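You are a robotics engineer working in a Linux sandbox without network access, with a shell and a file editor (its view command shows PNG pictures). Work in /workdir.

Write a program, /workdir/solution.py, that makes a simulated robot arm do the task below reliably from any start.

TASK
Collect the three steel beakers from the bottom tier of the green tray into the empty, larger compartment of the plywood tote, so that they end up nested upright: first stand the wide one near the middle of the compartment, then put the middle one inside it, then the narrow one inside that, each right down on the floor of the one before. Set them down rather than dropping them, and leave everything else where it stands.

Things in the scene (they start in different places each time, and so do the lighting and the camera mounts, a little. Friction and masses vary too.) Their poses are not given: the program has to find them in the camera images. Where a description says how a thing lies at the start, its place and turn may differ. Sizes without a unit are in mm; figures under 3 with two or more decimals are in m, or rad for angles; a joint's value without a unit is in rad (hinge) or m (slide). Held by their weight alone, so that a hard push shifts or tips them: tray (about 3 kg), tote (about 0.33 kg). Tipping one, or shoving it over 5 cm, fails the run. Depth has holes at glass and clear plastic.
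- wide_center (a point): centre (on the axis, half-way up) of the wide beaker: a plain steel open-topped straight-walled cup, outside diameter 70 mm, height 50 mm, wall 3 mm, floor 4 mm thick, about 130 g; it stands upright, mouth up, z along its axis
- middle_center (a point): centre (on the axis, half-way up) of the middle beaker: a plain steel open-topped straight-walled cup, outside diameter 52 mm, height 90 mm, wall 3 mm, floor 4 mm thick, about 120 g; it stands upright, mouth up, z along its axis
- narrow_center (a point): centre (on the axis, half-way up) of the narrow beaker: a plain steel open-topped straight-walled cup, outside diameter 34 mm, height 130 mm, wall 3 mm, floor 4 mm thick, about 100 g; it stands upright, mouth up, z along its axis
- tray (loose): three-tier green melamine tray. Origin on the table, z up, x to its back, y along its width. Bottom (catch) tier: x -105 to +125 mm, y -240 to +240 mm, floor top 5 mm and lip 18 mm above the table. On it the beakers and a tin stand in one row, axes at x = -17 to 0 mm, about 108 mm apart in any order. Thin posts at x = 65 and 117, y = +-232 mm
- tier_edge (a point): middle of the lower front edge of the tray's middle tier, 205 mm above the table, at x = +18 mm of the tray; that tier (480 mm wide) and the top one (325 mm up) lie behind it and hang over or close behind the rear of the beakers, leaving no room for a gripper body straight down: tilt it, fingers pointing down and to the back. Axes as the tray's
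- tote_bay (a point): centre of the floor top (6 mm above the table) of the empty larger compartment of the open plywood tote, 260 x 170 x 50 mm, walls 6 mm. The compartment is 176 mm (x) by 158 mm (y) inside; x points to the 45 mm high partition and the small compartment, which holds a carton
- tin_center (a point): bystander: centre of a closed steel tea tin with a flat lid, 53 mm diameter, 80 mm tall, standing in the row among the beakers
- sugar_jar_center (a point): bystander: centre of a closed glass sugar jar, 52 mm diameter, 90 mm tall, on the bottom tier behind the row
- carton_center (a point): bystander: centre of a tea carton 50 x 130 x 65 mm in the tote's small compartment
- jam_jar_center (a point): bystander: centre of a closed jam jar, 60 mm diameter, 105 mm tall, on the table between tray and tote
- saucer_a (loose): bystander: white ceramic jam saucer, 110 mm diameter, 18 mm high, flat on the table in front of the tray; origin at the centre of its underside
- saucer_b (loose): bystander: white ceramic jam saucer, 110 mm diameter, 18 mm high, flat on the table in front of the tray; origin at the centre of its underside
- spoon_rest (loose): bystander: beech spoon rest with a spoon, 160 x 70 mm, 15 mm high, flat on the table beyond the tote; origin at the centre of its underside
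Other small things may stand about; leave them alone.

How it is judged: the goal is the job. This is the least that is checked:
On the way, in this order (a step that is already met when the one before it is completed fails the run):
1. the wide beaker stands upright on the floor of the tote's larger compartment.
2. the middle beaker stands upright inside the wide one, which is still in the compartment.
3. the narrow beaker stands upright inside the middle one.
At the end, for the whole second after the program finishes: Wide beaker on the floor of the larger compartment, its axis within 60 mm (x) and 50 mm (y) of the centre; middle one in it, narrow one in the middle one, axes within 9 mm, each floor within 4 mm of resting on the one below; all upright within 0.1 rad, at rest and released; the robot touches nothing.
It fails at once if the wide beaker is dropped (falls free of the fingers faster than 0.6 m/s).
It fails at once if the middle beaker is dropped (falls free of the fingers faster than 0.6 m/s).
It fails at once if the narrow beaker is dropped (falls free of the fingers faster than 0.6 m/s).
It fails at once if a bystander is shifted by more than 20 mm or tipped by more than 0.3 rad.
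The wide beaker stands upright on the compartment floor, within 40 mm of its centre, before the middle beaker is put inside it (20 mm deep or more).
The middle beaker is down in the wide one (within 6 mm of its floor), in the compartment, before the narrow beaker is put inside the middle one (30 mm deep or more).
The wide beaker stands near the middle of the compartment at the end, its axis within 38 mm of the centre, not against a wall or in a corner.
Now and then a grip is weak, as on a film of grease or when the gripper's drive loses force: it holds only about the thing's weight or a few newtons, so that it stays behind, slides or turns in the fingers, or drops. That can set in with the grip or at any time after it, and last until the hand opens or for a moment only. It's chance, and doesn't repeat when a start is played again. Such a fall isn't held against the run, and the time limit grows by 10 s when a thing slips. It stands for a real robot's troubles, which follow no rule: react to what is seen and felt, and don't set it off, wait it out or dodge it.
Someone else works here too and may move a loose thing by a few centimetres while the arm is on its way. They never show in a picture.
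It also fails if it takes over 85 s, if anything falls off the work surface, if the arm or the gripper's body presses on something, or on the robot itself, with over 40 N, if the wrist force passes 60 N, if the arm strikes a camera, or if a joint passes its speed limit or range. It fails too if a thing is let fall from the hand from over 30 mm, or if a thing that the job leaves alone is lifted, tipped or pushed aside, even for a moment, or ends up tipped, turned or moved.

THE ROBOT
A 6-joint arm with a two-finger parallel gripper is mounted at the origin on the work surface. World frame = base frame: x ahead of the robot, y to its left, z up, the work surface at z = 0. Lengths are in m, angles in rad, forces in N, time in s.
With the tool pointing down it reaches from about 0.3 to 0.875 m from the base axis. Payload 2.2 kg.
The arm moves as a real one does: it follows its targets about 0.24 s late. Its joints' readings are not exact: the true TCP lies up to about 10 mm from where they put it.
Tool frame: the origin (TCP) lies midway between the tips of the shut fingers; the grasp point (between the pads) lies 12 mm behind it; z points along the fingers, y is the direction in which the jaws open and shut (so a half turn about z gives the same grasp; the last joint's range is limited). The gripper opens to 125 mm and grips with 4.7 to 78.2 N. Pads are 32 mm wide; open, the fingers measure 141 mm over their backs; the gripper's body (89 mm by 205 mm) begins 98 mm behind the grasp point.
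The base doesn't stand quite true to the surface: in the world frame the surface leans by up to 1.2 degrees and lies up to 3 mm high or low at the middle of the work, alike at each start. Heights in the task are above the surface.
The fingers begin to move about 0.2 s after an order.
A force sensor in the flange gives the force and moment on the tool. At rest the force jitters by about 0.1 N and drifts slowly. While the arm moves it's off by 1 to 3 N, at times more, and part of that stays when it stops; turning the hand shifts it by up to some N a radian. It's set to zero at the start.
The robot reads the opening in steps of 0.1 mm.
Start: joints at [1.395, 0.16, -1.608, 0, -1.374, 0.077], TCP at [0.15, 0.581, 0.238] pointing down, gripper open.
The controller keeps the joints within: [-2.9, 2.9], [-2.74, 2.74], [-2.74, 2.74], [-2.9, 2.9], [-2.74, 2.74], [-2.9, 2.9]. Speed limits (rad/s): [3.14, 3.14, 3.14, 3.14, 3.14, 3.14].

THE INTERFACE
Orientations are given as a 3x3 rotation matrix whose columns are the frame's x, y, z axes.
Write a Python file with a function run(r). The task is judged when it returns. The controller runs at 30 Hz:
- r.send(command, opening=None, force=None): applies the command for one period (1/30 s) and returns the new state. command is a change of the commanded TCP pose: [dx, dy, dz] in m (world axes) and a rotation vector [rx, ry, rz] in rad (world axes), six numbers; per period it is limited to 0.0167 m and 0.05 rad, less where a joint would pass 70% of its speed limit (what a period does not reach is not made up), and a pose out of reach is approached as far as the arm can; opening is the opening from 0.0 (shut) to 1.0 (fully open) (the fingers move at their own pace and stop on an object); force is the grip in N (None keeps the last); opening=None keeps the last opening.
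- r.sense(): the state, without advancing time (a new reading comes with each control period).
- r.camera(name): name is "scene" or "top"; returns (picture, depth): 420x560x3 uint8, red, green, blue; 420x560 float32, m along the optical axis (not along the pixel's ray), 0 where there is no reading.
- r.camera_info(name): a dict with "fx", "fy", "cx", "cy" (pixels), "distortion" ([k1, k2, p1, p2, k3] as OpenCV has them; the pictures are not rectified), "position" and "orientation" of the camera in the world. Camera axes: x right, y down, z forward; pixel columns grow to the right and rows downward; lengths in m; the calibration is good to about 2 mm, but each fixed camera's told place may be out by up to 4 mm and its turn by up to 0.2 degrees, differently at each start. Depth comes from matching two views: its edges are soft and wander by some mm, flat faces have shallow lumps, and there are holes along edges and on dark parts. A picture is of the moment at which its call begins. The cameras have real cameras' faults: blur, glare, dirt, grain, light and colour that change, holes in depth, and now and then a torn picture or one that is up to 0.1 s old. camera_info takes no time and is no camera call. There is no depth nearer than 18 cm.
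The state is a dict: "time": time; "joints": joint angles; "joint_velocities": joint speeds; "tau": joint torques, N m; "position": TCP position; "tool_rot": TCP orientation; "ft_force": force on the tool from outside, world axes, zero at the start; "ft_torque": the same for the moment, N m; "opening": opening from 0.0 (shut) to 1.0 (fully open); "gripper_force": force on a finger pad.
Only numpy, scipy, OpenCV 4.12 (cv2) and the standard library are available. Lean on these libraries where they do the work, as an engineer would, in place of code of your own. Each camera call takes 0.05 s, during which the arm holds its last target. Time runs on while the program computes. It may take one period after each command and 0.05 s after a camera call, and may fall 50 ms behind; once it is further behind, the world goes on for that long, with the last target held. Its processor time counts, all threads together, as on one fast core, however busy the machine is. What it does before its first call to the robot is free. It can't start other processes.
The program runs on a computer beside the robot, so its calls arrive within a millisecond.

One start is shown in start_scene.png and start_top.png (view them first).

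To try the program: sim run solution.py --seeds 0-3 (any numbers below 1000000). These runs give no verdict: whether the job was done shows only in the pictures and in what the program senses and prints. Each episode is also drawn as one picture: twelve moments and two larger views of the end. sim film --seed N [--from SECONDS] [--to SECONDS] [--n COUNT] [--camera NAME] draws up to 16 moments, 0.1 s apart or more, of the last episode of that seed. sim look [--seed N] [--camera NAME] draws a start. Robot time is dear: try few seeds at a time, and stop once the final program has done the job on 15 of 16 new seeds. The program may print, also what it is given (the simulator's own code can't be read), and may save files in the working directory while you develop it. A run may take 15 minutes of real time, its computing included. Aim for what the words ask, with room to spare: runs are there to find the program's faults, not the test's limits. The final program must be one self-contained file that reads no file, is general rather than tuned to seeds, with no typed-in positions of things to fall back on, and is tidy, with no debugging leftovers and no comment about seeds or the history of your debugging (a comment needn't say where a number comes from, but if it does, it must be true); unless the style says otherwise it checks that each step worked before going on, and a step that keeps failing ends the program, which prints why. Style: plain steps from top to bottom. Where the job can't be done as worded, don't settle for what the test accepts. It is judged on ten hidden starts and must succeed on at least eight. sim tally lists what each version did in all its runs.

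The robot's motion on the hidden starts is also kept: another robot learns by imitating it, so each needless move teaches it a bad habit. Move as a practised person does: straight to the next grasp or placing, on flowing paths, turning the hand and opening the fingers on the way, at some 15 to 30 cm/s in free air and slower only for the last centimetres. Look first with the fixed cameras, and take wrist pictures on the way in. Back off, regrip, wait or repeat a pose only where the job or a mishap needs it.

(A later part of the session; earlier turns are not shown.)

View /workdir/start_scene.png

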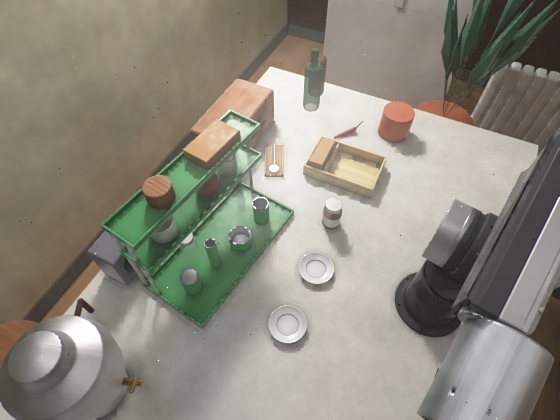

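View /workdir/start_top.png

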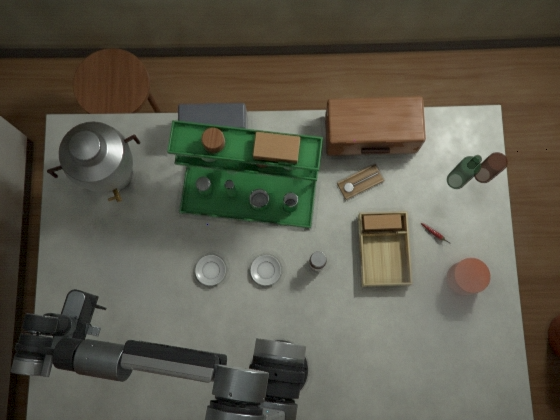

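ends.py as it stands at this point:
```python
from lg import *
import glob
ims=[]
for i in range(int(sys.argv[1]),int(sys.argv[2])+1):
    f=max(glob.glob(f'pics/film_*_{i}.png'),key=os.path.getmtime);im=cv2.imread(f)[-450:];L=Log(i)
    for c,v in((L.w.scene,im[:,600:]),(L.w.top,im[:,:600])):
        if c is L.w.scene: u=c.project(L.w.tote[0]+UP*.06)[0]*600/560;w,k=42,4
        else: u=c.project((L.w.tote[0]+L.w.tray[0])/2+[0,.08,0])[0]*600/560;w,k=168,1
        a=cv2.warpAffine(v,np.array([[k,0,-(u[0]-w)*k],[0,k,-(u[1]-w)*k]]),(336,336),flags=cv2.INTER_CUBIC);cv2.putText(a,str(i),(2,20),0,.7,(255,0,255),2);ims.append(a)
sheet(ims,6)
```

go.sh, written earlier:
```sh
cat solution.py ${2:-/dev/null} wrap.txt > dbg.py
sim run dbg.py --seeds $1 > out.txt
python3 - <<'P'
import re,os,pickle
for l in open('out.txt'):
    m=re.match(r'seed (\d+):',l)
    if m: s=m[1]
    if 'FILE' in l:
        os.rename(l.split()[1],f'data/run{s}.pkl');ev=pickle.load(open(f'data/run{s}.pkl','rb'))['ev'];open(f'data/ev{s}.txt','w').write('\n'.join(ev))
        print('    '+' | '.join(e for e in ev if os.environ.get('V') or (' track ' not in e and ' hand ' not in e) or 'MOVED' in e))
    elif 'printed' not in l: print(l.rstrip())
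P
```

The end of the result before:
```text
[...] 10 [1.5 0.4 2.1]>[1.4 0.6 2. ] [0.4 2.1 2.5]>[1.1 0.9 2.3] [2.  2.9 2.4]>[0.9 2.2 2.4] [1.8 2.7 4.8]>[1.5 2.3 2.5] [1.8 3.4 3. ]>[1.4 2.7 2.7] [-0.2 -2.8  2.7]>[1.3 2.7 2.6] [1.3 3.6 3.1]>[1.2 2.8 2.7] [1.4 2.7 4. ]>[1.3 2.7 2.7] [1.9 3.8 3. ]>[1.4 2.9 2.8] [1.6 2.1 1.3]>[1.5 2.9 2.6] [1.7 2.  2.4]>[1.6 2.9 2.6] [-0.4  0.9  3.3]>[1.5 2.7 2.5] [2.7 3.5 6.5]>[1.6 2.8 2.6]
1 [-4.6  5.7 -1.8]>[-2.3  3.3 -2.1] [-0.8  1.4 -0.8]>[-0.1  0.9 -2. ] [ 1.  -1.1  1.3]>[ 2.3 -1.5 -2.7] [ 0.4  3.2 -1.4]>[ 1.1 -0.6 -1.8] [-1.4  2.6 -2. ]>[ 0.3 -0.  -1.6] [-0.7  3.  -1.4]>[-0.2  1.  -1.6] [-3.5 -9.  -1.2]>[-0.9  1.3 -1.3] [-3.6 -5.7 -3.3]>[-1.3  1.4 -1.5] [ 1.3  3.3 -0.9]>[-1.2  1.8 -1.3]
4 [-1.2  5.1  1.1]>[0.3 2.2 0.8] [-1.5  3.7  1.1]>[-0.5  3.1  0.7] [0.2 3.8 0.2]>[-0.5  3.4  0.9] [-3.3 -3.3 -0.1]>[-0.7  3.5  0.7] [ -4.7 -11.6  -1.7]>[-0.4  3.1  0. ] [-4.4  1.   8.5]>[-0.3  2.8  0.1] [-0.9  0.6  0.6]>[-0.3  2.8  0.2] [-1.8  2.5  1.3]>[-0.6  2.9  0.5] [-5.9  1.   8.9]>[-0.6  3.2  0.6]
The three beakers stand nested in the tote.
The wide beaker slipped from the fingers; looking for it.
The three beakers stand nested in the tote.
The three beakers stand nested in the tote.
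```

```bash
cd /workdir; sed -i "s/'caught_side'/'realign'/" wrap.txt; sh go.sh 17-20; sh go.sh 23; for i in 17 18 19 20 23; do grep -h '\*' data/ev$i.txt | awk '$4>1.5||/narr/' | cut -d' ' -f3- | tr '\n' '|'; echo; done; python3 stress.py | tail -8; python3 ends.py 17 20
```

```bash
cd /workdir; wc -l solution.py; sed -n '/^class World/,$p' solution.py | head -c 29500
```

View /workdir/o.png

```text
seed 17: ran (30.44 s, 0.56 s of it while the program computed)
  peaks (forces smoothed over 0.04 s; joint_speed as a share of its limit): {'wrist_N': 6.45, 'joint_speed': 0.38}
    The three beakers stand nested in the tote.
    4.19 REACH True gap 96.0 F 0.0 | 4.56 GRIP True gap 68.7 F 32.0 | 8.32 CARRY True gap 68.7 F 32.0 | 9.45 LOWER -1.5 gap 68.7 F 32.0 | 13.72 REACH True gap 78.1 F 0.0 | 14.08 GRIP True gap 52.1 F 32.0 | 17.88 CARRY True gap 52.1 F 32.0 | 19.65 LOWER -0.9 gap 52.1 F 32.0 | 22.42 REACH True gap 60.0 F 0.0 | 22.78 GRIP True gap 34.2 F 32.0 | 25.42 CARRY True gap 34.2 F 32.0 | 27.78 LOWER -1.5 gap 34.2 F 32.0
seed 18: ran (29.63 s, 0.48 s of it while the program computed)
  peaks (forces smoothed over 0.04 s; joint_speed as a share of its limit): {'wrist_N': 6.94, 'joint_speed': 0.37}
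    The three beakers stand nested in the tote.
    4.09 REACH True gap 96.0 F 0.0 | 4.46 GRIP True gap 70.0 F 32.0 | 7.36 CARRY True gap 70.0 F 32.0 | 8.46 LOWER -0.8 gap 70.0 F 32.0 | 11.96 REACH True gap 78.1 F 0.0 | 12.32 GRIP True gap 50.7 F 32.0 | 15.29 CARRY True gap 50.5 F 32.0 | 16.89 LOWER 1.8 gap 50.5 F 32.0 | 20.62 REACH True gap 60.0 F 0.0 | 20.99 GRIP True gap 34.0 F 32.0 | 24.46 CARRY True gap 34.0 F 32.0 | 26.73 LOWER 0.1 gap 34.0 F 32.0
seed 19: ran (31.47 s, 0.48 s of it while the program computed)
  peaks (forces smoothed over 0.04 s; joint_speed as a share of its limit): {'wrist_N': 8.72, 'joint_speed': 0.33}
    The three beakers stand nested in the tote.
    4.24 REACH True gap 96.0 F 0.0 | 4.61 GRIP True gap 70.1 F 32.0 | 7.61 CARRY True gap 70.1 F 32.0 | 8.81 LOWER -1.8 gap 70.1 F 32.0 | 13.07 REACH True gap 78.1 F 0.0 | 13.44 GRIP True gap 52.2 F 32.0 | 17.24 CARRY True gap 52.2 F 32.0 | 19.07 LOWER -2.3 gap 52.2 F 32.0 | 22.57 REACH True gap 60.0 F 0.0 | 22.94 GRIP True gap 34.0 F 32.0 | 26.18 CARRY True gap 34.0 F 32.0 | 28.57 LOWER -2.3 gap 34.0 F 32.0
seed 20: ran (32.22 s, 0.5 s of it while the program computed)
  peaks (forces smoothed over 0.04 s; joint_speed as a share of its limit): {'wrist_N': 7.46, 'joint_speed': 0.34}
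    The three beakers stand nested in the tote.
    3.85 REACH True gap 96.0 F 0.0 | 4.22 GRIP True gap 70.1 F 32.0 | 8.18 CARRY True gap 70.1 F 32.0 | 9.32 LOWER -1.5 gap 70.1 F 32.0 | 14.12 REACH True gap 78.1 F 0.0 | 14.48 GRIP True gap 52.2 F 32.0 | 18.72 CARRY True gap 52.2 F 32.0 | 20.55 LOWER -1.5 gap 52.2 F 32.0 | 23.85 REACH True gap 60.0 F 0.0 | 24.22 GRIP True gap 34.0 F 32.0 | 27.15 CARRY True gap 34.0 F 32.0 | 29.45 LOWER -0.7 gap 34.0 F 32.0
seed 17 drawn, picture: /workdir/pics/film_66_17.png
seed 18 drawn, picture: /workdir/pics/film_66_18.png
seed 19 drawn, picture: /workdir/pics/film_66_19.png
seed 20 drawn, picture: /workdir/pics/film_66_20.png
4 run
seed 23: ran (38.15 s, 0.53 s of it while the program computed)
  peaks (forces smoothed over 0.04 s; joint_speed as a share of its limit): {'wrist_N': 7.78, 'joint_speed': 0.37}
    The middle beaker slipped from the fingers; looking for it.
    The middle beaker slipped from the fingers; looking for it.
    The three beakers stand nested in the tote.
    4.26 REACH True gap 96.0 F 0.0 | 4.62 GRIP True gap 68.8 F 32.0 | 8.82 CARRY True gap 68.8 F 32.0 | 9.82 LOWER 0.6 gap 68.8 F 32.0 | 13.19 REACH True gap 78.1 F 0.0 | 13.56 GRIP True gap 51.1 F 32.0 | 14.32 CARRY False gap 0.5 F 0.0 | 15.66 RECOVER None gap 0.5 F 0.0 | 17.19 REACH True gap 78.1 F 0.0 | 17.56 GRIP True gap 50.5 F 32.0 | 18.29 CARRY False gap 0.8 F 0.0 | 19.62 RECOVER None gap 0.5 F 0.0 | 21.21 REACH True gap 78.1 F 0.0 | 21.57 GRIP True gap 50.5 F 32.0 | 24.34 CARRY True gap 50.5 F 32.0 | 26.11 LOWER -0.4 gap 50.5 F 32.0 | 29.64 REACH True gap 60.0 F 0.0 | 30.01 GRIP True gap 33.9 F 32.0 | 33.21 CARRY True gap 33.9 F 32.0 | 35.48 LOWER -0.2 gap 33.9 F 32.0
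seed 23 drawn, picture: /workdir/pics/film_67_23.png
1 run
wide* 1.9 [1.5 1.1] |wide* 2.0 [0.8 0.4] |wide* 1.9 [0.4 0.8] |narr* 1.4 [2.6 0.7] 1.4 [2.6 0.7] |
wide* 1.6 [0.8 0.4] 1.6 [0.8 0.4] |wide* 2.4 [0.4 0.8] |midd* 2.3 [0.  0.4] |midd* 2.0 [0. 0.] |narr* 1.9 [0.  0.4] |
wide* 2.3 [ 2.6 -1.1] |wide* 2.5 [ 1.1 -0.4] |wide* 2.3 [ 1.1 -0.4] |wide* 1.6 [ 0.7 -0.7] 1.7 [ 0.7 -0.5] |midd* 2.4 [ 2.2 -1.1] |midd* 2.5 [ 1.1 -0.4] |midd* 2.4 [ 1.1 -0.8] |narr* 2.1 [ 2.6 -1.9] |
wide* 2.4 [1.1 2.3] |wide* 2.5 [0.8 1.1] |wide* 2.4 [0.4 0.7] |wide* 1.9 [0.4 2.2] |midd* 1.9 [0.  2.6] |narr* 1.4 [2.3 0.7] 1.4 [2.3 0.7] |
wide* 1.8 [-0.8  2.3] 1.8 [-0.4  2.3] |midd* 3.0 [1.1 0.4] |narr* 1.1 [ 3.4 -1.5] 1.1 [ 3.4 -1.5] |
3 4 there is no clear way to take the wide beaker yaw -0.14 r 0.61 [array([ 13., -56.]), array([-36., 168.]), array([-22.,   2.]), array([ -12., -160.])]
5 2 there is no clear way to take the middle beaker yaw 0.13 r 0.53 [array([  4., 159.]), array([-19., -82.]), array([ -42., -130.]), array([-9., 53.])]
14 7 there is no clear way to take the wide beaker yaw 0.22 r 0.55 [array([-12., 150.]), array([-43.,  86.]), array([-10., -40.]), array([  -8., -164.])]
19 2 there is no clear way to take the wide beaker yaw -0.18 r 0.52 [array([-16.,  79.]), array([-50., -23.]), array([-53., 130.]), array([  -5., -165.])]
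23 5 carry2 yaw -0.16 r 0.54 [array([-14., -23.]), array([-55., 153.]), array([ -26., -174.]), array([-18.,  55.])]
[0.021 0.106 1.514] [0.002 0.007 0.01  0.031]
```

```text
1098 solution.py
class World:
    """What the cameras know of the work place."""

    def __init__(self, r):
        self.scene, self.top = self.cameras = Camera(r, "scene"), Camera(r, "top")
        self.scene.shoot()
        self.table = origin, axes = find_table(self.scene)
        for camera in self.cameras:
            camera.position, camera.axes = (camera.position - origin) @ axes, axes.T @ camera.axes
        self.tray = self.tote = None
        self.bases = {}  # centre of each standing can's underside
        self.sureness = {}  # the best evidence so far for each of those places
        self.stack = []  # the beakers set down in the tote
        self.left_at = None  # where the hand let go of the last of them
        self.clutter = []
        self.hands = {}  # the hand as each camera's picture was taken
        self.hand_offsets = []

    def shoot(self, arm, camera):
        self.hands[camera] = arm.hand()
        camera.shoot()

    def look(self, arm):
        for camera in self.cameras:
            self.shoot(arm, camera)

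    def points(self, step=1, smear=0.06):
        """What the scene camera sees within reach, without the robot and what it carries."""
        points = self.scene.cloud(step, smear)
        points = points[(points[:, 0] ** 2 + points[:, 1] ** 2 < 0.98**2) & (abs(points[:, 2] - 0.2) < 0.22)]
        point, axes, pivots, *_ = self.hands[self.scene]
        middle = point - 0.15 * axes[:, 2]
        limbs = ((pivots[0], pivots[1], 0.2), (pivots[1], pivots[2], 0.2), (pivots[3], pivots[4], 0.11),
                 (pivots[5], middle, 0.07), (middle - 0.08 * axes[:, 1], middle + 0.08 * axes[:, 1], 0.085),
                 (middle, point, 0.085))
        flat, raised = points[points[:, 2] < 0.018], points[points[:, 2] >= 0.018]
        for start, end, radius in limbs:
            share = ((raised - start) @ (end - start) / length(end - start) ** 2).clip(0, 1)
            raised = raised[length(raised - start - share[:, None] * (end - start)) > radius]
        return np.vstack([flat, raised])

    def survey(self):
        """Find everything in the first pictures. Returns the name of a thing not found, if any."""
        points = self.points()
        self.tray = find_tray(self.points(1, 0.016))
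        if self.tray is None:
            return "tray"
        totes = []
        for _, centre, yaw in match_tote(points, np.zeros(3), 0.9, np.radians(np.arange(-180, 180, 12)))[:3]:
            match, centre, yaw = match_tote(points, centre, 0.25, yaw + span(0.12, 0.04))[0]
            totes.append((match + 0.1 * self.fit_tote(centre, [yaw], 0.012)[0], centre, yaw))
        evidence, *self.tote = max(totes, key=score)
        if evidence < 0.38:
            return "tote"
        origin, yaw = self.tray
        patches = origin + grid([-0.025], span(0.16, 0.08), [TRAY_FLOOR]) @ turn(yaw).T
        self.bases = {}
        for can in (TIN, MIDDLE, NARROW, WIDE):
            evidence, self.bases[can] = max((self.search(can, patch, 0.052, [self.scene]) for patch in patches), key=score)
            if evidence < 0.7:
                return can.name
        self.align_top_camera()
        for can, base in self.bases.items():
            self.sureness[can], self.bases[can] = self.refine(can, base, self.cameras)
        self.find_clutter(points)
        return None

    def align_top_camera(self):
        """Correct the top camera's place, so that it sees the rims where the scene camera does."""
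        for half, step in ((0.018, 0.002), (0.002, 0.0004)):
            self.top.position -= best_shift(
                lambda shifts: sum(self.top.rim_evidence(*item, shifts) for item in self.bases.items()), half, step)[1]

    def find_clutter(self, points):
        """Box in whatever else stands up from the table."""
        self.clutter = []
        points = points[(points[:, 2] > 0.035) & (length(points[:, :2]) < 0.8)]
        for group in clusters(points[prism_distance(points, self.obstacles()) > 0.025], 25):
            height = np.percentile(group[:, 2], 97)
            centre, yaw, sides = rectangle(group[group[:, 2] > min(0.7 * height, 0.08)])
            if (abs((centre - self.tray[0]) @ turn(self.tray[1])) > [0.11, 0.28, 1]).any():
                self.clutter.append(prism(centre, yaw, *sides / 2, 0, height + 0.003, 0.003))

    def search(self, can, base, half, cameras):
        """The evidence for the can's likeliest place within `half` of `base`, and that place."""
        def evidence(shifts):
            scores = self.scene.shape_evidence(can, base, shifts)
            scores += sum(camera.rim_evidence(can, base, shifts) for camera in cameras)
            for other, place in self.bases.items():
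                if other != can and other not in self.stack:
                    scores[length(base + shifts - place) < 0.025] = -9
            return scores
        return self.refine(can, base + best_shift(evidence, half, 0.004)[1], cameras)

    def refine(self, can, base, cameras):
        """The evidence for the can within a few millimetres of `base`, and its exact place, from its rim."""
        for half, step in ((0.003, 0.0015), (0.0012, 0.0004)):
            rim, shift = best_shift(lambda shifts: sum(c.rim_evidence(can, base, shifts) for c in cameras), half, step)
            base = base + shift
        return rim + self.scene.shape_evidence(can, base, square(0.003, 0.003)).max(), base

    def track(self, can):
        """Bring a standing can's place up to date. True if it has been moved."""
        evidence, base = self.refine(can, self.bases[can], self.cameras)
        if evidence < 1.8 or length(base - self.bases[can]) > 0.0035:
            rival, elsewhere = self.search(can, base, 0.056, self.cameras)
            if rival > max(evidence, 0) + 0.05 + length(elsewhere - base) * np.clip(6 + 12 * evidence, 6, 14):
                evidence, base = rival, elsewhere
        moved = evidence > 0.3 and length(base - self.bases[can]) > (0.0075 if evidence > 1.5 else 0.01)
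        if moved or evidence > self.sureness[can]:
            self.sureness[can] = evidence
            if can not in self.stack:
                self.bases[can] = base
            elif moved or evidence > 1.2:
                # The arm knows where it left the stack about as well as the cameras see it.
                self.left_at = None if moved else self.left_at
                shift = (base if self.left_at is None else (base + self.left_at) / 2) - self.bases[can]
                self.bases.update({member: self.bases[member] + shift for member in self.stack})
        return moved

    def track_tray(self):
        self.tray = find_tray(self.points(2, 0.016)) or self.tray

    def fit_tote(self, centre, yaws, half):
        fits = []
        for yaw in yaws:
            outline = tote_outline(centre, yaw)
            evidence, shift = best_shift(lambda s: sum(c.edge_evidence(*outline, s) for c in self.cameras), half, 0.004)
            fits.append((evidence, centre + shift, yaw))
        return max(fits, key=score)

    def track_tote(self):
        centre, yaw = self.tote
        here = self.fit_tote(centre, yaw + span(0.04, 0.04), 0.012)[0]
        rival, *elsewhere = self.fit_tote(centre, yaw + span(0.1, 0.1), 0.048)
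        if rival > max(0.6, here + 0.25):
            self.tote = elsewhere

    def track_hand(self, arm):
        """Measure where the cameras see the hand, from the back of its body and its silhouette."""
        hand = self.hands[self.scene]
        point, axes = hand.point, hand.axes
        back = point + grid(span(0.012, 0.004), np.r_[-85:-39:5, 40:86:5] / 1000, [-BODY_BACK]) @ axes.T
        sight = (back - self.scene.position) / self.scene.project(back)[1][:, None]
        gaps = self.scene.beyond(back[None])[0] * (sight @ axes[:, 2])
        gaps = gaps[abs(gaps) < 0.015]
        if len(gaps) < 25:
            return
        offset = np.median(gaps) * axes[:, 2]
        outlines = {camera: hand_outline(camera, self.hands[camera]) for camera in self.cameras}

        def evidence(shifts):
            return np.array([c.edge_evidence(*outline, offset + shifts) for c, outline in outlines.items()])
        for half, step in ((0.0125, 0.0025), (0.002, 0.0005)):
            offset = offset + best_shift(lambda shifts: evidence(shifts).sum(0), half, step, axes)[1]
        if evidence(np.zeros((1, 3))).max() > 0.7:
            self.hand_offsets.append((arm.offset + offset, hand.velocity))
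            arm.offset = likeliest_offset(self.hand_offsets)

    def swing(self, can, hold):
        """The angle by which the held beaker's foot has swung forward about the pads; 0 if it can't be made out."""
        hand = self.hands[self.scene]
        forward = np.cross(UP, hand.axes[:, 1])
        angles = span(0.5, 0.01)
        downs = np.outer(np.sin(angles), forward) - np.outer(np.cos(angles), UP)
        axis = hand.point - hold[0] * forward + downs[:, None] * np.linspace(0.5, 1, 12)[:, None] * hold[2]
        side = np.cross(downs, hand.point - self.scene.position)
        side = (side / length(side)[:, None])[:, None]
        front = np.cross(downs[:, None], side)
        edges = [np.hstack([axis + side * out, axis - side * out]) for out in can.radius + np.array([-0.002, 0.002])]
        steps, visible = self.scene.colour_steps(np.reshape(edges, (2, -1, 3)), np.zeros((1, 3)), 0.5)
        evidence = (visible * (5 * length(steps[0]) - 1)).reshape(len(angles), -1).mean(1)
        wall = np.hstack([axis + can.radius * (np.cos(a) * front + np.sin(a) * side) for a in (-0.6, 0, 0.6)])
        evidence += 2 * (abs(self.scene.beyond(wall)) < 0.012).mean(1) - 1
        return angles[evidence.argmax()] if evidence.max() > 0.7 else 0.0

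    def seat(self):
        """Where the next beaker's underside belongs."""
        return self.bases[self.stack[-1]] + UP * CAN_FLOOR if self.stack else self.tote[0]

    def entry_height(self):
        """How far above its seat the next beaker starts its careful descent."""
        return (self.stack[-1].height - CAN_FLOOR if self.stack else 0) + 0.03

    def track_seat(self, afresh=False):
        """Bring the seat's place up to date; `afresh` goes by the latest pictures alone."""
        if self.stack and afresh:
            self.left_at, self.sureness[self.stack[-1]] = None, 1.2
        if not self.stack or self.track(self.stack[-1]):
            self.track_tote()

    def add_to_stack(self, can, base):
        self.stack.append(can)
        self.bases[can], self.sureness[can], self.left_at = base, -1.0, base

    def find_again(self, can, spot):
        """Look for a lost beaker standing near `spot`; it may have come down on its seat. True if found."""
        patches = np.r_[spot[:2], TRAY_FLOOR] + square(0.1, 0.1)
        evidence, base = max((self.search(can, patch, 0.052, self.cameras) for patch in patches), key=score)
        if evidence < 1.3:
            return False
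        seat = self.seat()
        if length((base - seat)[:2]) < (0.009 if self.stack else 0.02):
            self.add_to_stack(can, self.refine(can, np.r_[base[:2], seat[2]], self.cameras)[1])
        else:
            on_table = self.refine(can, base * [1, 1, 0], self.cameras)
            floors = [box(self.tray, 0.01, 0, 0.115, 0.24, 0, 1), box(self.tote, 0, 0, 0.088, 0.079, 0, 1)]
            self.sureness[can], self.bases[can] = on_table if prism_distance(base, floors) else (evidence, base)
        return True

    def obstacles(self, without=()):
        return self.clutter + [
            box(self.tray, 0.0715, 0, 0.0535, 0.24, 0.205, 0.39),  # the upper tiers and what is on them
            box(self.tray, 0.1, 0, 0.04, 0.24, 0, 0.095),  # where the sugar jar may be: glass gives no depth
            box(self.tray, 0.091, -0.232, 0.031, 0.005, 0, 0.205),  # the posts
            box(self.tray, 0.091, 0.232, 0.031, 0.005, 0, 0.205),
            box(self.tote, 0.127, 0, 0.039, 0.085, 0, 0.072),  # the small compartment and the carton
            box(self.tote, -0.091, 0, 0.003, 0.085, 0, 0.05),
            box(self.tote, 0, -0.082, 0.09, 0.003, 0, 0.05),
            box(self.tote, 0, 0.082, 0.09, 0.003, 0, 0.05),
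        ] + [prism(base, 0, 0, 0, base[2], base[2] + can.height, can.radius)
             for can, base in self.bases.items() if can not in without]


# ---------------------------------------------------------------- planning

Grasp = namedtuple("Grasp", "yaw tilt height gap slope")  # slope: retreat per unit of rise
Route = namedtuple("Route", "poses joints")


def hand_balls(gap):
    """Centres (tool frame, from the grasp point) and radii of balls that cover the hand."""
    finger = grid([-0.012, 0, 0.012], [gap / 2 + 0.004], [0.009, -0.004, -0.02, -0.04])
    root = grid([-0.011, 0.011], [gap / 2 + 0.007], [-0.06, -0.08])
    slide = grid([-0.012, 0.012], gap / 2 + np.array([0.007, 0.02, 0.032]), [-0.105])
    corner = grid([-0.016, 0.016], [0.01, 0.03, 0.05, 0.07, 0.09], [-0.12])
    side = grid([0], [0.012, 0.045, 0.076], [-0.14, -0.17, -0.2])
    groups = [(np.vstack([half, half * [1, -1, 1]]), radius)
              for half, radius in ((finger, 0.004), (root, 0.006), (slide, 0.008), (corner, 0.011), (side, 0.029))]
    groups += [(grid([-0.044], [0], [-0.113]), 0.019), (grid([0], [0], [-0.25, -0.3]), 0.035),
               (grid([0], [-0.02, 0.07], [-0.38]), 0.06)]
    return np.vstack([centres for centres, _ in groups]), np.concatenate([[r] * len(c) for c, r in groups])


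def clearance(poses, gap, obstacles, load=None):
    """Least distance to an obstacle at each pose; `load` is the carried (can, grasp height)."""
    centres, radii = hand_balls(gap)
    points = poses[:, None, :3] + centres @ hand_axes(poses).swapaxes(1, 2)
    least = (prism_distance(points, obstacles) - radii).min(1)
    if load:
        can, height = load
        shell = np.vstack([circle(12) * can.radius + UP * (z - height) for z in np.linspace(0, can.height, 3)])
        room = prism_distance(poses[:, None, :3] + shell, obstacles).min(1)
        room[length((poses - poses[0])[:, :3]) < 0.11] += max(0, 0.01 - room[0])  # it may start out against something
        least = np.minimum(least, room)
    return least


def rising(yaw, slope):
    """The hand's displacement per unit of rise as it backs away."""
    return np.array([-slope * np.cos(yaw), -slope * np.sin(yaw), 1, 0, 0])


def grasp_pose(base, grasp):
    return np.r_[base + UP * grasp.height, grasp.yaw, grasp.tilt]


def grasps(world, can):
    """Grasps of a standing can that keep clear of its neighbours and the tiers, the best first."""
    base, obstacles = world.bases[can], world.obstacles([can])
    heading = world.tray[1] if np.isclose(base[2], TRAY_FLOOR) else bearing(base)
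    options = np.array(list(product(span(0.9, 0.15), np.arange(0.2, 0.85, 0.1), (0.018, 0.009),
                                    (0.013, 0.009, 0.006), (0.0, 0.3))))
    costs = abs(options - [0, 0.5, 0.018, 0.013, 0]) @ [1.5, 3, 60, 120, 1]
    queue = sorted(zip(costs, map(tuple, options)))
    rated = []
    for cost, (yaw, tilt, depth, room, flatter) in queue:
        while rated and min(rated)[0] <= cost:
            yield rated.pop(rated.index(min(rated)))[1]
        grasp = Grasp(heading + yaw, tilt, can.height - depth, 2 * (can.radius + room), np.tan(tilt + flatter))
        poses = grasp_pose(base, grasp) + np.outer([0, 0.02, 0.05, 0.09], rising(grasp.yaw, grasp.slope))
        least = clearance(poses, grasp.gap, obstacles, (can, grasp.height)).min()
        if least > 0.002:
            rated.append((cost + 300 * max(0, 0.009 - least), grasp))
    yield from (grasp for _, grasp in sorted(rated))


def curve(start, goal, leave, arrive, height, share, bulge):
    """Poses on a smooth arch through `height` that turns the hand on the way. It sets off upwards, veering
    along `leave`, bends by `bulge` away from the robot at `share` of the way, and comes down along `arrive`."""
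    up, down = leave * max(height - start[2], 0.01), arrive * max(height - goal[2], 0.04)
    first, last = start + up, goal + down
    via = first + share * (last - first)
    via[:2] *= 1 + bulge / length(via[:2])
    after, before = (end + (via - end) * 0.12 / max(0.24, length((via - end)[:3])) for end in (first, last))
    controls = [first, after, via, before, last]
    if leave.any():
        controls = [start, start + 0.35 * up[2] * RISE] + controls
    if arrive.any():
        controls += [goal + 0.65 * down, goal]
    knots = np.r_[0, 0, np.linspace(0, 1, len(controls) - 1), 1, 1]
    return BSpline(knots, np.array(controls), 2)(np.linspace(0, 1, 57))


def plan_route(start, goal, leave, arrive, height, gaps, obstacles, load=None):
    """The shortest arch that keeps clear and within reach, or None. `gaps` are for leaving and arriving."""
    shapes = [(0.5, 0)] + list(product((0.3, 0.7), (0.05, 0.1, -0.05, -0.1, -0.16, -0.22)))
    curves = [curve(start, goal, leave, arrive, height + extra, *shape) for extra in (0, 0.06) for shape in shapes]
    curves.sort(key=lambda poses: length(np.diff(poses[:, :3], axis=0)).sum())
    tight = []
    for poses in curves:
        probes = poses[::2]
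        from_start, from_goal = length((probes - start)[:, :3]), length((probes - goal)[:, :3])
        room = clearance(probes, gaps[1], obstacles, load)
        room[:7] = clearance(probes[:7], gaps[0], obstacles, load)
        share = (room / (0.12 * np.minimum(from_start, from_goal) - 0.004).clip(0.002, 0.025))[1:].min()
        if share > 0.4:
            joints, reachable = joints_for(poses)
            if reachable.all() and share >= 1:
                return Route(poses, joints)
            if reachable.all():
                tight.append((share, Route(poses, joints)))
    return max(tight, key=score)[1] if tight else None


def can_descend(world, can, pose, height):
    """Whether the hand can go straight down to `height` at `pose`, and open there."""
    column = pose + np.outer(height - pose[2] + np.array([0, 0.04, 0.08, 0.12]), RISE)
    room = clearance(column, 2 * can.radius + 0.02, world.obstacles(world.stack + [can]))
    return room.min() > 0.012 and joints_for(column)[1].all()


def plan_carry(world, can, grasp, start):
    """The route from the grasp to just above the beaker's seat, or None."""
    target = world.seat() + UP * grasp.height
    height = grasp.height + max(CARRY_HEIGHT, world.entry_height() + 0.05)
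    for veer in (0, 0.25, -0.25, 0.5, -0.5, -0.8, 0.8, -1.1):
        goal = np.r_[target + UP * world.entry_height(), (bearing(target) + world.tray[1]) / 2 + veer, grasp.tilt]
        if can_descend(world, can, goal, target[2]):
            route = plan_route(start, goal, rising(grasp.yaw, grasp.slope), RISE, height, [2 * can.radius] * 2,
                               world.obstacles([can]), (can, grasp.height))
            if route:
                return route
    return None


def plan_reach(world, arm, can):
    """A grasp from which the beaker can be carried off, and the route to it."""
    for grasp, _ in zip(grasps(world, can), range(40)):
        goal = grasp_pose(world.bases[can], grasp)
        arrive = rising(grasp.yaw, grasp.slope)
        if not joints_for(goal + np.outer([0, 0.05, 0.1, 0.14], arrive))[1].all():
            continue
        near = length((goal - arm.pose)[:2]) < 0.13
        height = max(arm.pose[2], goal[2] + 0.06) if near else TRAVEL_HEIGHT
        leave = rising(arm.pose[3], 0.3) * (arm.pose[2] < height - 0.02)
        route = plan_route(arm.pose, goal, leave, arrive, height, (arm.gap, grasp.gap), world.obstacles())
        if route and plan_carry(world, can, grasp, goal):
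            return grasp, route
    raise Failure(f"there is no clear way to take the {can.name}")


def plan_aside(world, arm, spot, margin=0.05):
    """The shortest retreat after which the hand is `margin` clear of both cameras' sight of `spot`."""
    shifts = grid([0, -0.04, -0.08, -0.13], span(0.24, 0.06), [max(0.06, TRAVEL_HEIGHT - arm.pose[2])])
    goals = arm.pose + np.c_[shifts @ turn(arm.pose[3]).T, np.zeros((len(shifts), 2))]
    centres, radii = hand_balls(arm.gap)
    balls = goals[:, None, :3] + centres @ hand_axes(arm.pose).T - spot
    costs = length(shifts)
    for camera in world.cameras:
        sight = (camera.position - spot) / length(camera.position - spot)
        costs += 60 * margin * (margin - (length(np.cross(balls, sight)) - radii).min(1)).clip(0)
    for goal in goals[costs.argsort()]:
        if joints_for(goal[None])[1][0]:
            poses = np.array([arm.pose, arm.pose + (goal - arm.pose) * RISE, goal])
            poses = BSpline([0, 0, 0, 1, 1, 1], poses, 2)(np.linspace(0, 1, 25))
            joints, reachable = joints_for(poses)
            room = clearance(poses, arm.gap, world.obstacles())
            if reachable[1:].all() and room.min() >= min(0.004, room[0]):
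                return Route(poses, joints)
    raise Failure("there is no clear way to draw the hand back")


# ---------------------------------------------------------------- moving

class Move:
    """A route under way. Its end can be shifted, and pictures taken, without stopping."""

    def __init__(self, arm, route, carried=None, end_speed=0.0):
        steps = np.diff(route.poses, axis=0)
        sizes = np.max([length(steps[:, :3]), length(steps[:, 3:]) * SPEED / 0.8,
                        abs(np.diff(route.joints, axis=0)).max(1) * SPEED / JOINT_SPEED], 0) + 1e-6
        arc = np.r_[0, sizes.cumsum()]
        headings = steps[:, :3] / sizes[:, None]
        bends = length(np.diff(headings, axis=0)) / (sizes[1:] + sizes[:-1]) * 2
        speeds = np.r_[0, np.sqrt(2 * ACCELERATION / (bends + 1e-6)), end_speed]
        speeds = np.minimum(speeds, np.minimum(SPEED, 0.075 + 2.2 * np.minimum(arc + 0.02, arc[-1] - arc)))
        speeds = np.sqrt((speeds**2 + 2 * ACCELERATION * abs(arc[:, None] - arc)).min(1))
        self.times = np.r_[0, (2 * sizes / (speeds[1:] + speeds[:-1])).cumsum()]
        self.pose_at = PchipInterpolator(self.times, route.poses)
        self.arm, self.poses, self.carried = arm, route.poses, carried
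        self.time, self.late = 0.0, 0.0
        self.loads, self.bumped = [], False
        self.shift, self.wanted_shift = np.zeros(5), np.zeros(5)

    def time_left(self):
        return self.times[-1] - self.time

    def aim(self, point):
        self.wanted_shift = np.r_[point - self.poses[-1, :3], 0, 0]

    def ahead(self):
        return self.poses[self.times >= self.time] + self.wanted_shift

    def step(self, pace=1.0):
        if self.bumped:
            return
        catch_up = min(self.late, SHOT_TIME / 2)
        self.late -= catch_up
        self.time = min(self.time + pace * PERIOD + catch_up, self.times[-1])
        self.shift = self.shift + limited(0.35 * (self.wanted_shift - self.shift), 0.004)
        self.arm.send(self.pose_at(self.time) + self.shift)
        self.loads.append(self.arm.load())
        if self.time > 0.7 and (self.loads[-1] - np.median(self.loads[-9:], axis=0) > BUMP).all():
            self.bumped = True
            self.arm.halt()

    def go(self, until=0.0):
        """Go on until `until` seconds are left, the hand comes down on something, or the carried can is lost."""
        while self.time_left() > until or (until == 0 and length(self.wanted_shift - self.shift) > 0.0003):
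            if self.bumped or (self.carried and not self.arm.holds(self.carried)):
                return
            self.step()

    def brake(self):
        self.wanted_shift = self.shift
        for pace in np.linspace(0.85, 0.1, 6):
            self.step(pace)

    def look(self, world):
        for camera in world.cameras:
            self.late += SHOT_TIME
            self.step()
            world.shoot(self.arm, camera)
            self.step()


def go_straight(arm, displacement):
    poses = np.linspace(arm.pose, arm.pose + displacement, 15)
    Move(arm, Route(poses, joints_for(poses)[0])).go()


# ---------------------------------------------------------------- the steps

def survey(world, arm):
    for _ in range(TRIES):
        world.look(arm)
        missing = world.survey()
        if not missing:
            return
    raise Failure(f"the {missing} was not found in the pictures")


def reach(world, arm, can, grasp, route):
    """Bring the open fingers round the beaker, watching it on the way. False if the way is no longer clear."""
    move = Move(arm, route)
    move.go(until=move.time_left() - move.times[14])
    arm.gap = grasp.gap
    watched = [can] + [other for other in world.bases if other != can and other not in world.stack[:-1]]
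    for lead in (1.4, 0.9, 0.45) if world.hand_offsets else (1.9, 1.4, 0.9, 0.45):
        if move.time_left() < lead - 0.3:
            continue
        move.go(until=lead)
        move.look(world)
        moved = False
        for other in watched:
            moved |= world.track(other)
            move.aim(world.bases[can] + UP * grasp.height)
            if length(move.wanted_shift - move.shift) > 0.005 + 0.08 * max(0, move.time_left() - 0.45):
                move.brake()
                return False
            move.step()
        if moved:
            world.track_tray()
            if clearance(move.ahead(), grasp.gap, world.obstacles([can])).min() < 0.004:
                move.brake()
                return False
        world.track_hand(arm)
    move.go()
    if move.bumped:
        print(f"The hand touched something on its way to the {can.name}; looking again.")
        recover(world, arm, can, world.bases.pop(can))
    return not move.bumped


def grip(world, arm, can):
    """Close the fingers, measuring the resting hand meanwhile. True if they stop on the beaker and press on it."""
    arm.gap = 0.0
    arm.wait(0.1)
    world.look(arm)
    world.track_hand(arm)
    for _ in range(20):
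        arm.wait(PERIOD)
        if arm.holds(can) and arm.state["gripper_force"] > 0.7 * GRIP_FORCE:
            return True
    return False


def release(arm, gap):
    """Open the fingers. Returns where the hand was as they began to move."""
    arm.gap, shut, place = gap, arm.opening(), arm.hand().point
    for _ in range(45):
        arm.wait(PERIOD)
        if arm.opening() < shut + 0.001:
            place = arm.hand().point
        if arm.opening() > gap - 0.007:
            return place
    raise Failure("the fingers do not open")


def carry(world, arm, can, grasp, hold):
    """Take the beaker to just above its seat, watching the seat on the way. False if the beaker is lost."""
    for _ in range(TRIES):
        route = plan_carry(world, can, grasp, arm.pose)
        if not route:
            break
        move = Move(arm, route, can, end_speed=LOWERING_SPEED)
        for lead in (1.5, 1.0, 0.5):
            move.go(until=lead)
            if move.bumped or not arm.holds(can):
                break
            move.look(world)
            world.track_seat()
            move.aim(world.seat() + UP * world.entry_height() + turn(route.poses[-1, 3]) @ hold)
        move.go()
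        if not arm.holds(can):
            move.brake()
            return False
        if length((arm.pose[:3] - world.seat())[:2]) < 0.02:
            return True
        go_straight(arm, 0.04 * RISE)
    raise Failure(f"there is no clear way to carry the {can.name} to the tote")


def lower(arm, can, seated_height):
    """Lower the beaker until it touches; a touch well above its seat has to be felt twice.
    Returns how far above the seated height the hand stopped, or None if it felt nothing."""
    loads = [arm.load()] * 4
    touched_at = np.inf
    while arm.pose[2] > seated_height - 0.012 and arm.holds(can):
        speed = np.clip(0.012 + 3.5 * (arm.pose[2] - seated_height), 0.015, LOWERING_SPEED)
        arm.send(arm.pose - RISE * speed * PERIOD)
        rise = arm.load() - np.median(loads[-14:-1], axis=0)
        if (rise > TOUCH).all() or rise[0] > BUMP[0]:
            arm.halt()
            if min(arm.pose[2] - seated_height, touched_at - arm.pose[2]) < 0.007:
                return arm.pose[2] - seated_height
            touched_at = arm.pose[2]
            arm.wait(0.2)
        else:
            loads.append(arm.load())
    return None


def realign(world, arm, can, hold):
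    """Look at the held beaker and its seat from a little higher, and bring the one upright over the other."""
    hover = world.seat()[2] + hold[2] + world.entry_height() + 0.01
    go_straight(arm, max(hover - arm.pose[2], 0.01) * RISE)
    arm.wait(0.3)
    world.look(arm)
    world.track_seat(afresh=True)
    swing = world.swing(can, hold)
    for righted in np.linspace(swing, 0, 4):
        foot = hold - [hold[2] * (swing - righted), 0, 0]
        goal = np.r_[(world.seat() + turn(arm.pose[3]) @ foot)[:2], arm.pose[2:4], arm.pose[4] - righted]
        if can_descend(world, can, goal, world.seat()[2] + hold[2]):
            break
    go_straight(arm, goal - arm.pose)


def set_down(world, arm, can, hold):
    """Seat the beaker by touch, realigning it if it leans or catches on a rim, and let go. False if it is lost."""
    if world.stack and abs(world.swing(can, hold)) * hold[2] > 0.008:
        realign(world, arm, can, hold)
    for sideways in (0, 0, 0.004, -0.004, 0):
        short = lower(arm, can, world.seat()[2] + hold[2])
        if not arm.holds(can):
            return False
        if short is not None and short < LONGEST_SLIDE:
            base = release(arm, 2 * can.radius + 0.02) - turn(arm.pose[3]) @ hold
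            world.add_to_stack(can, np.r_[b
```

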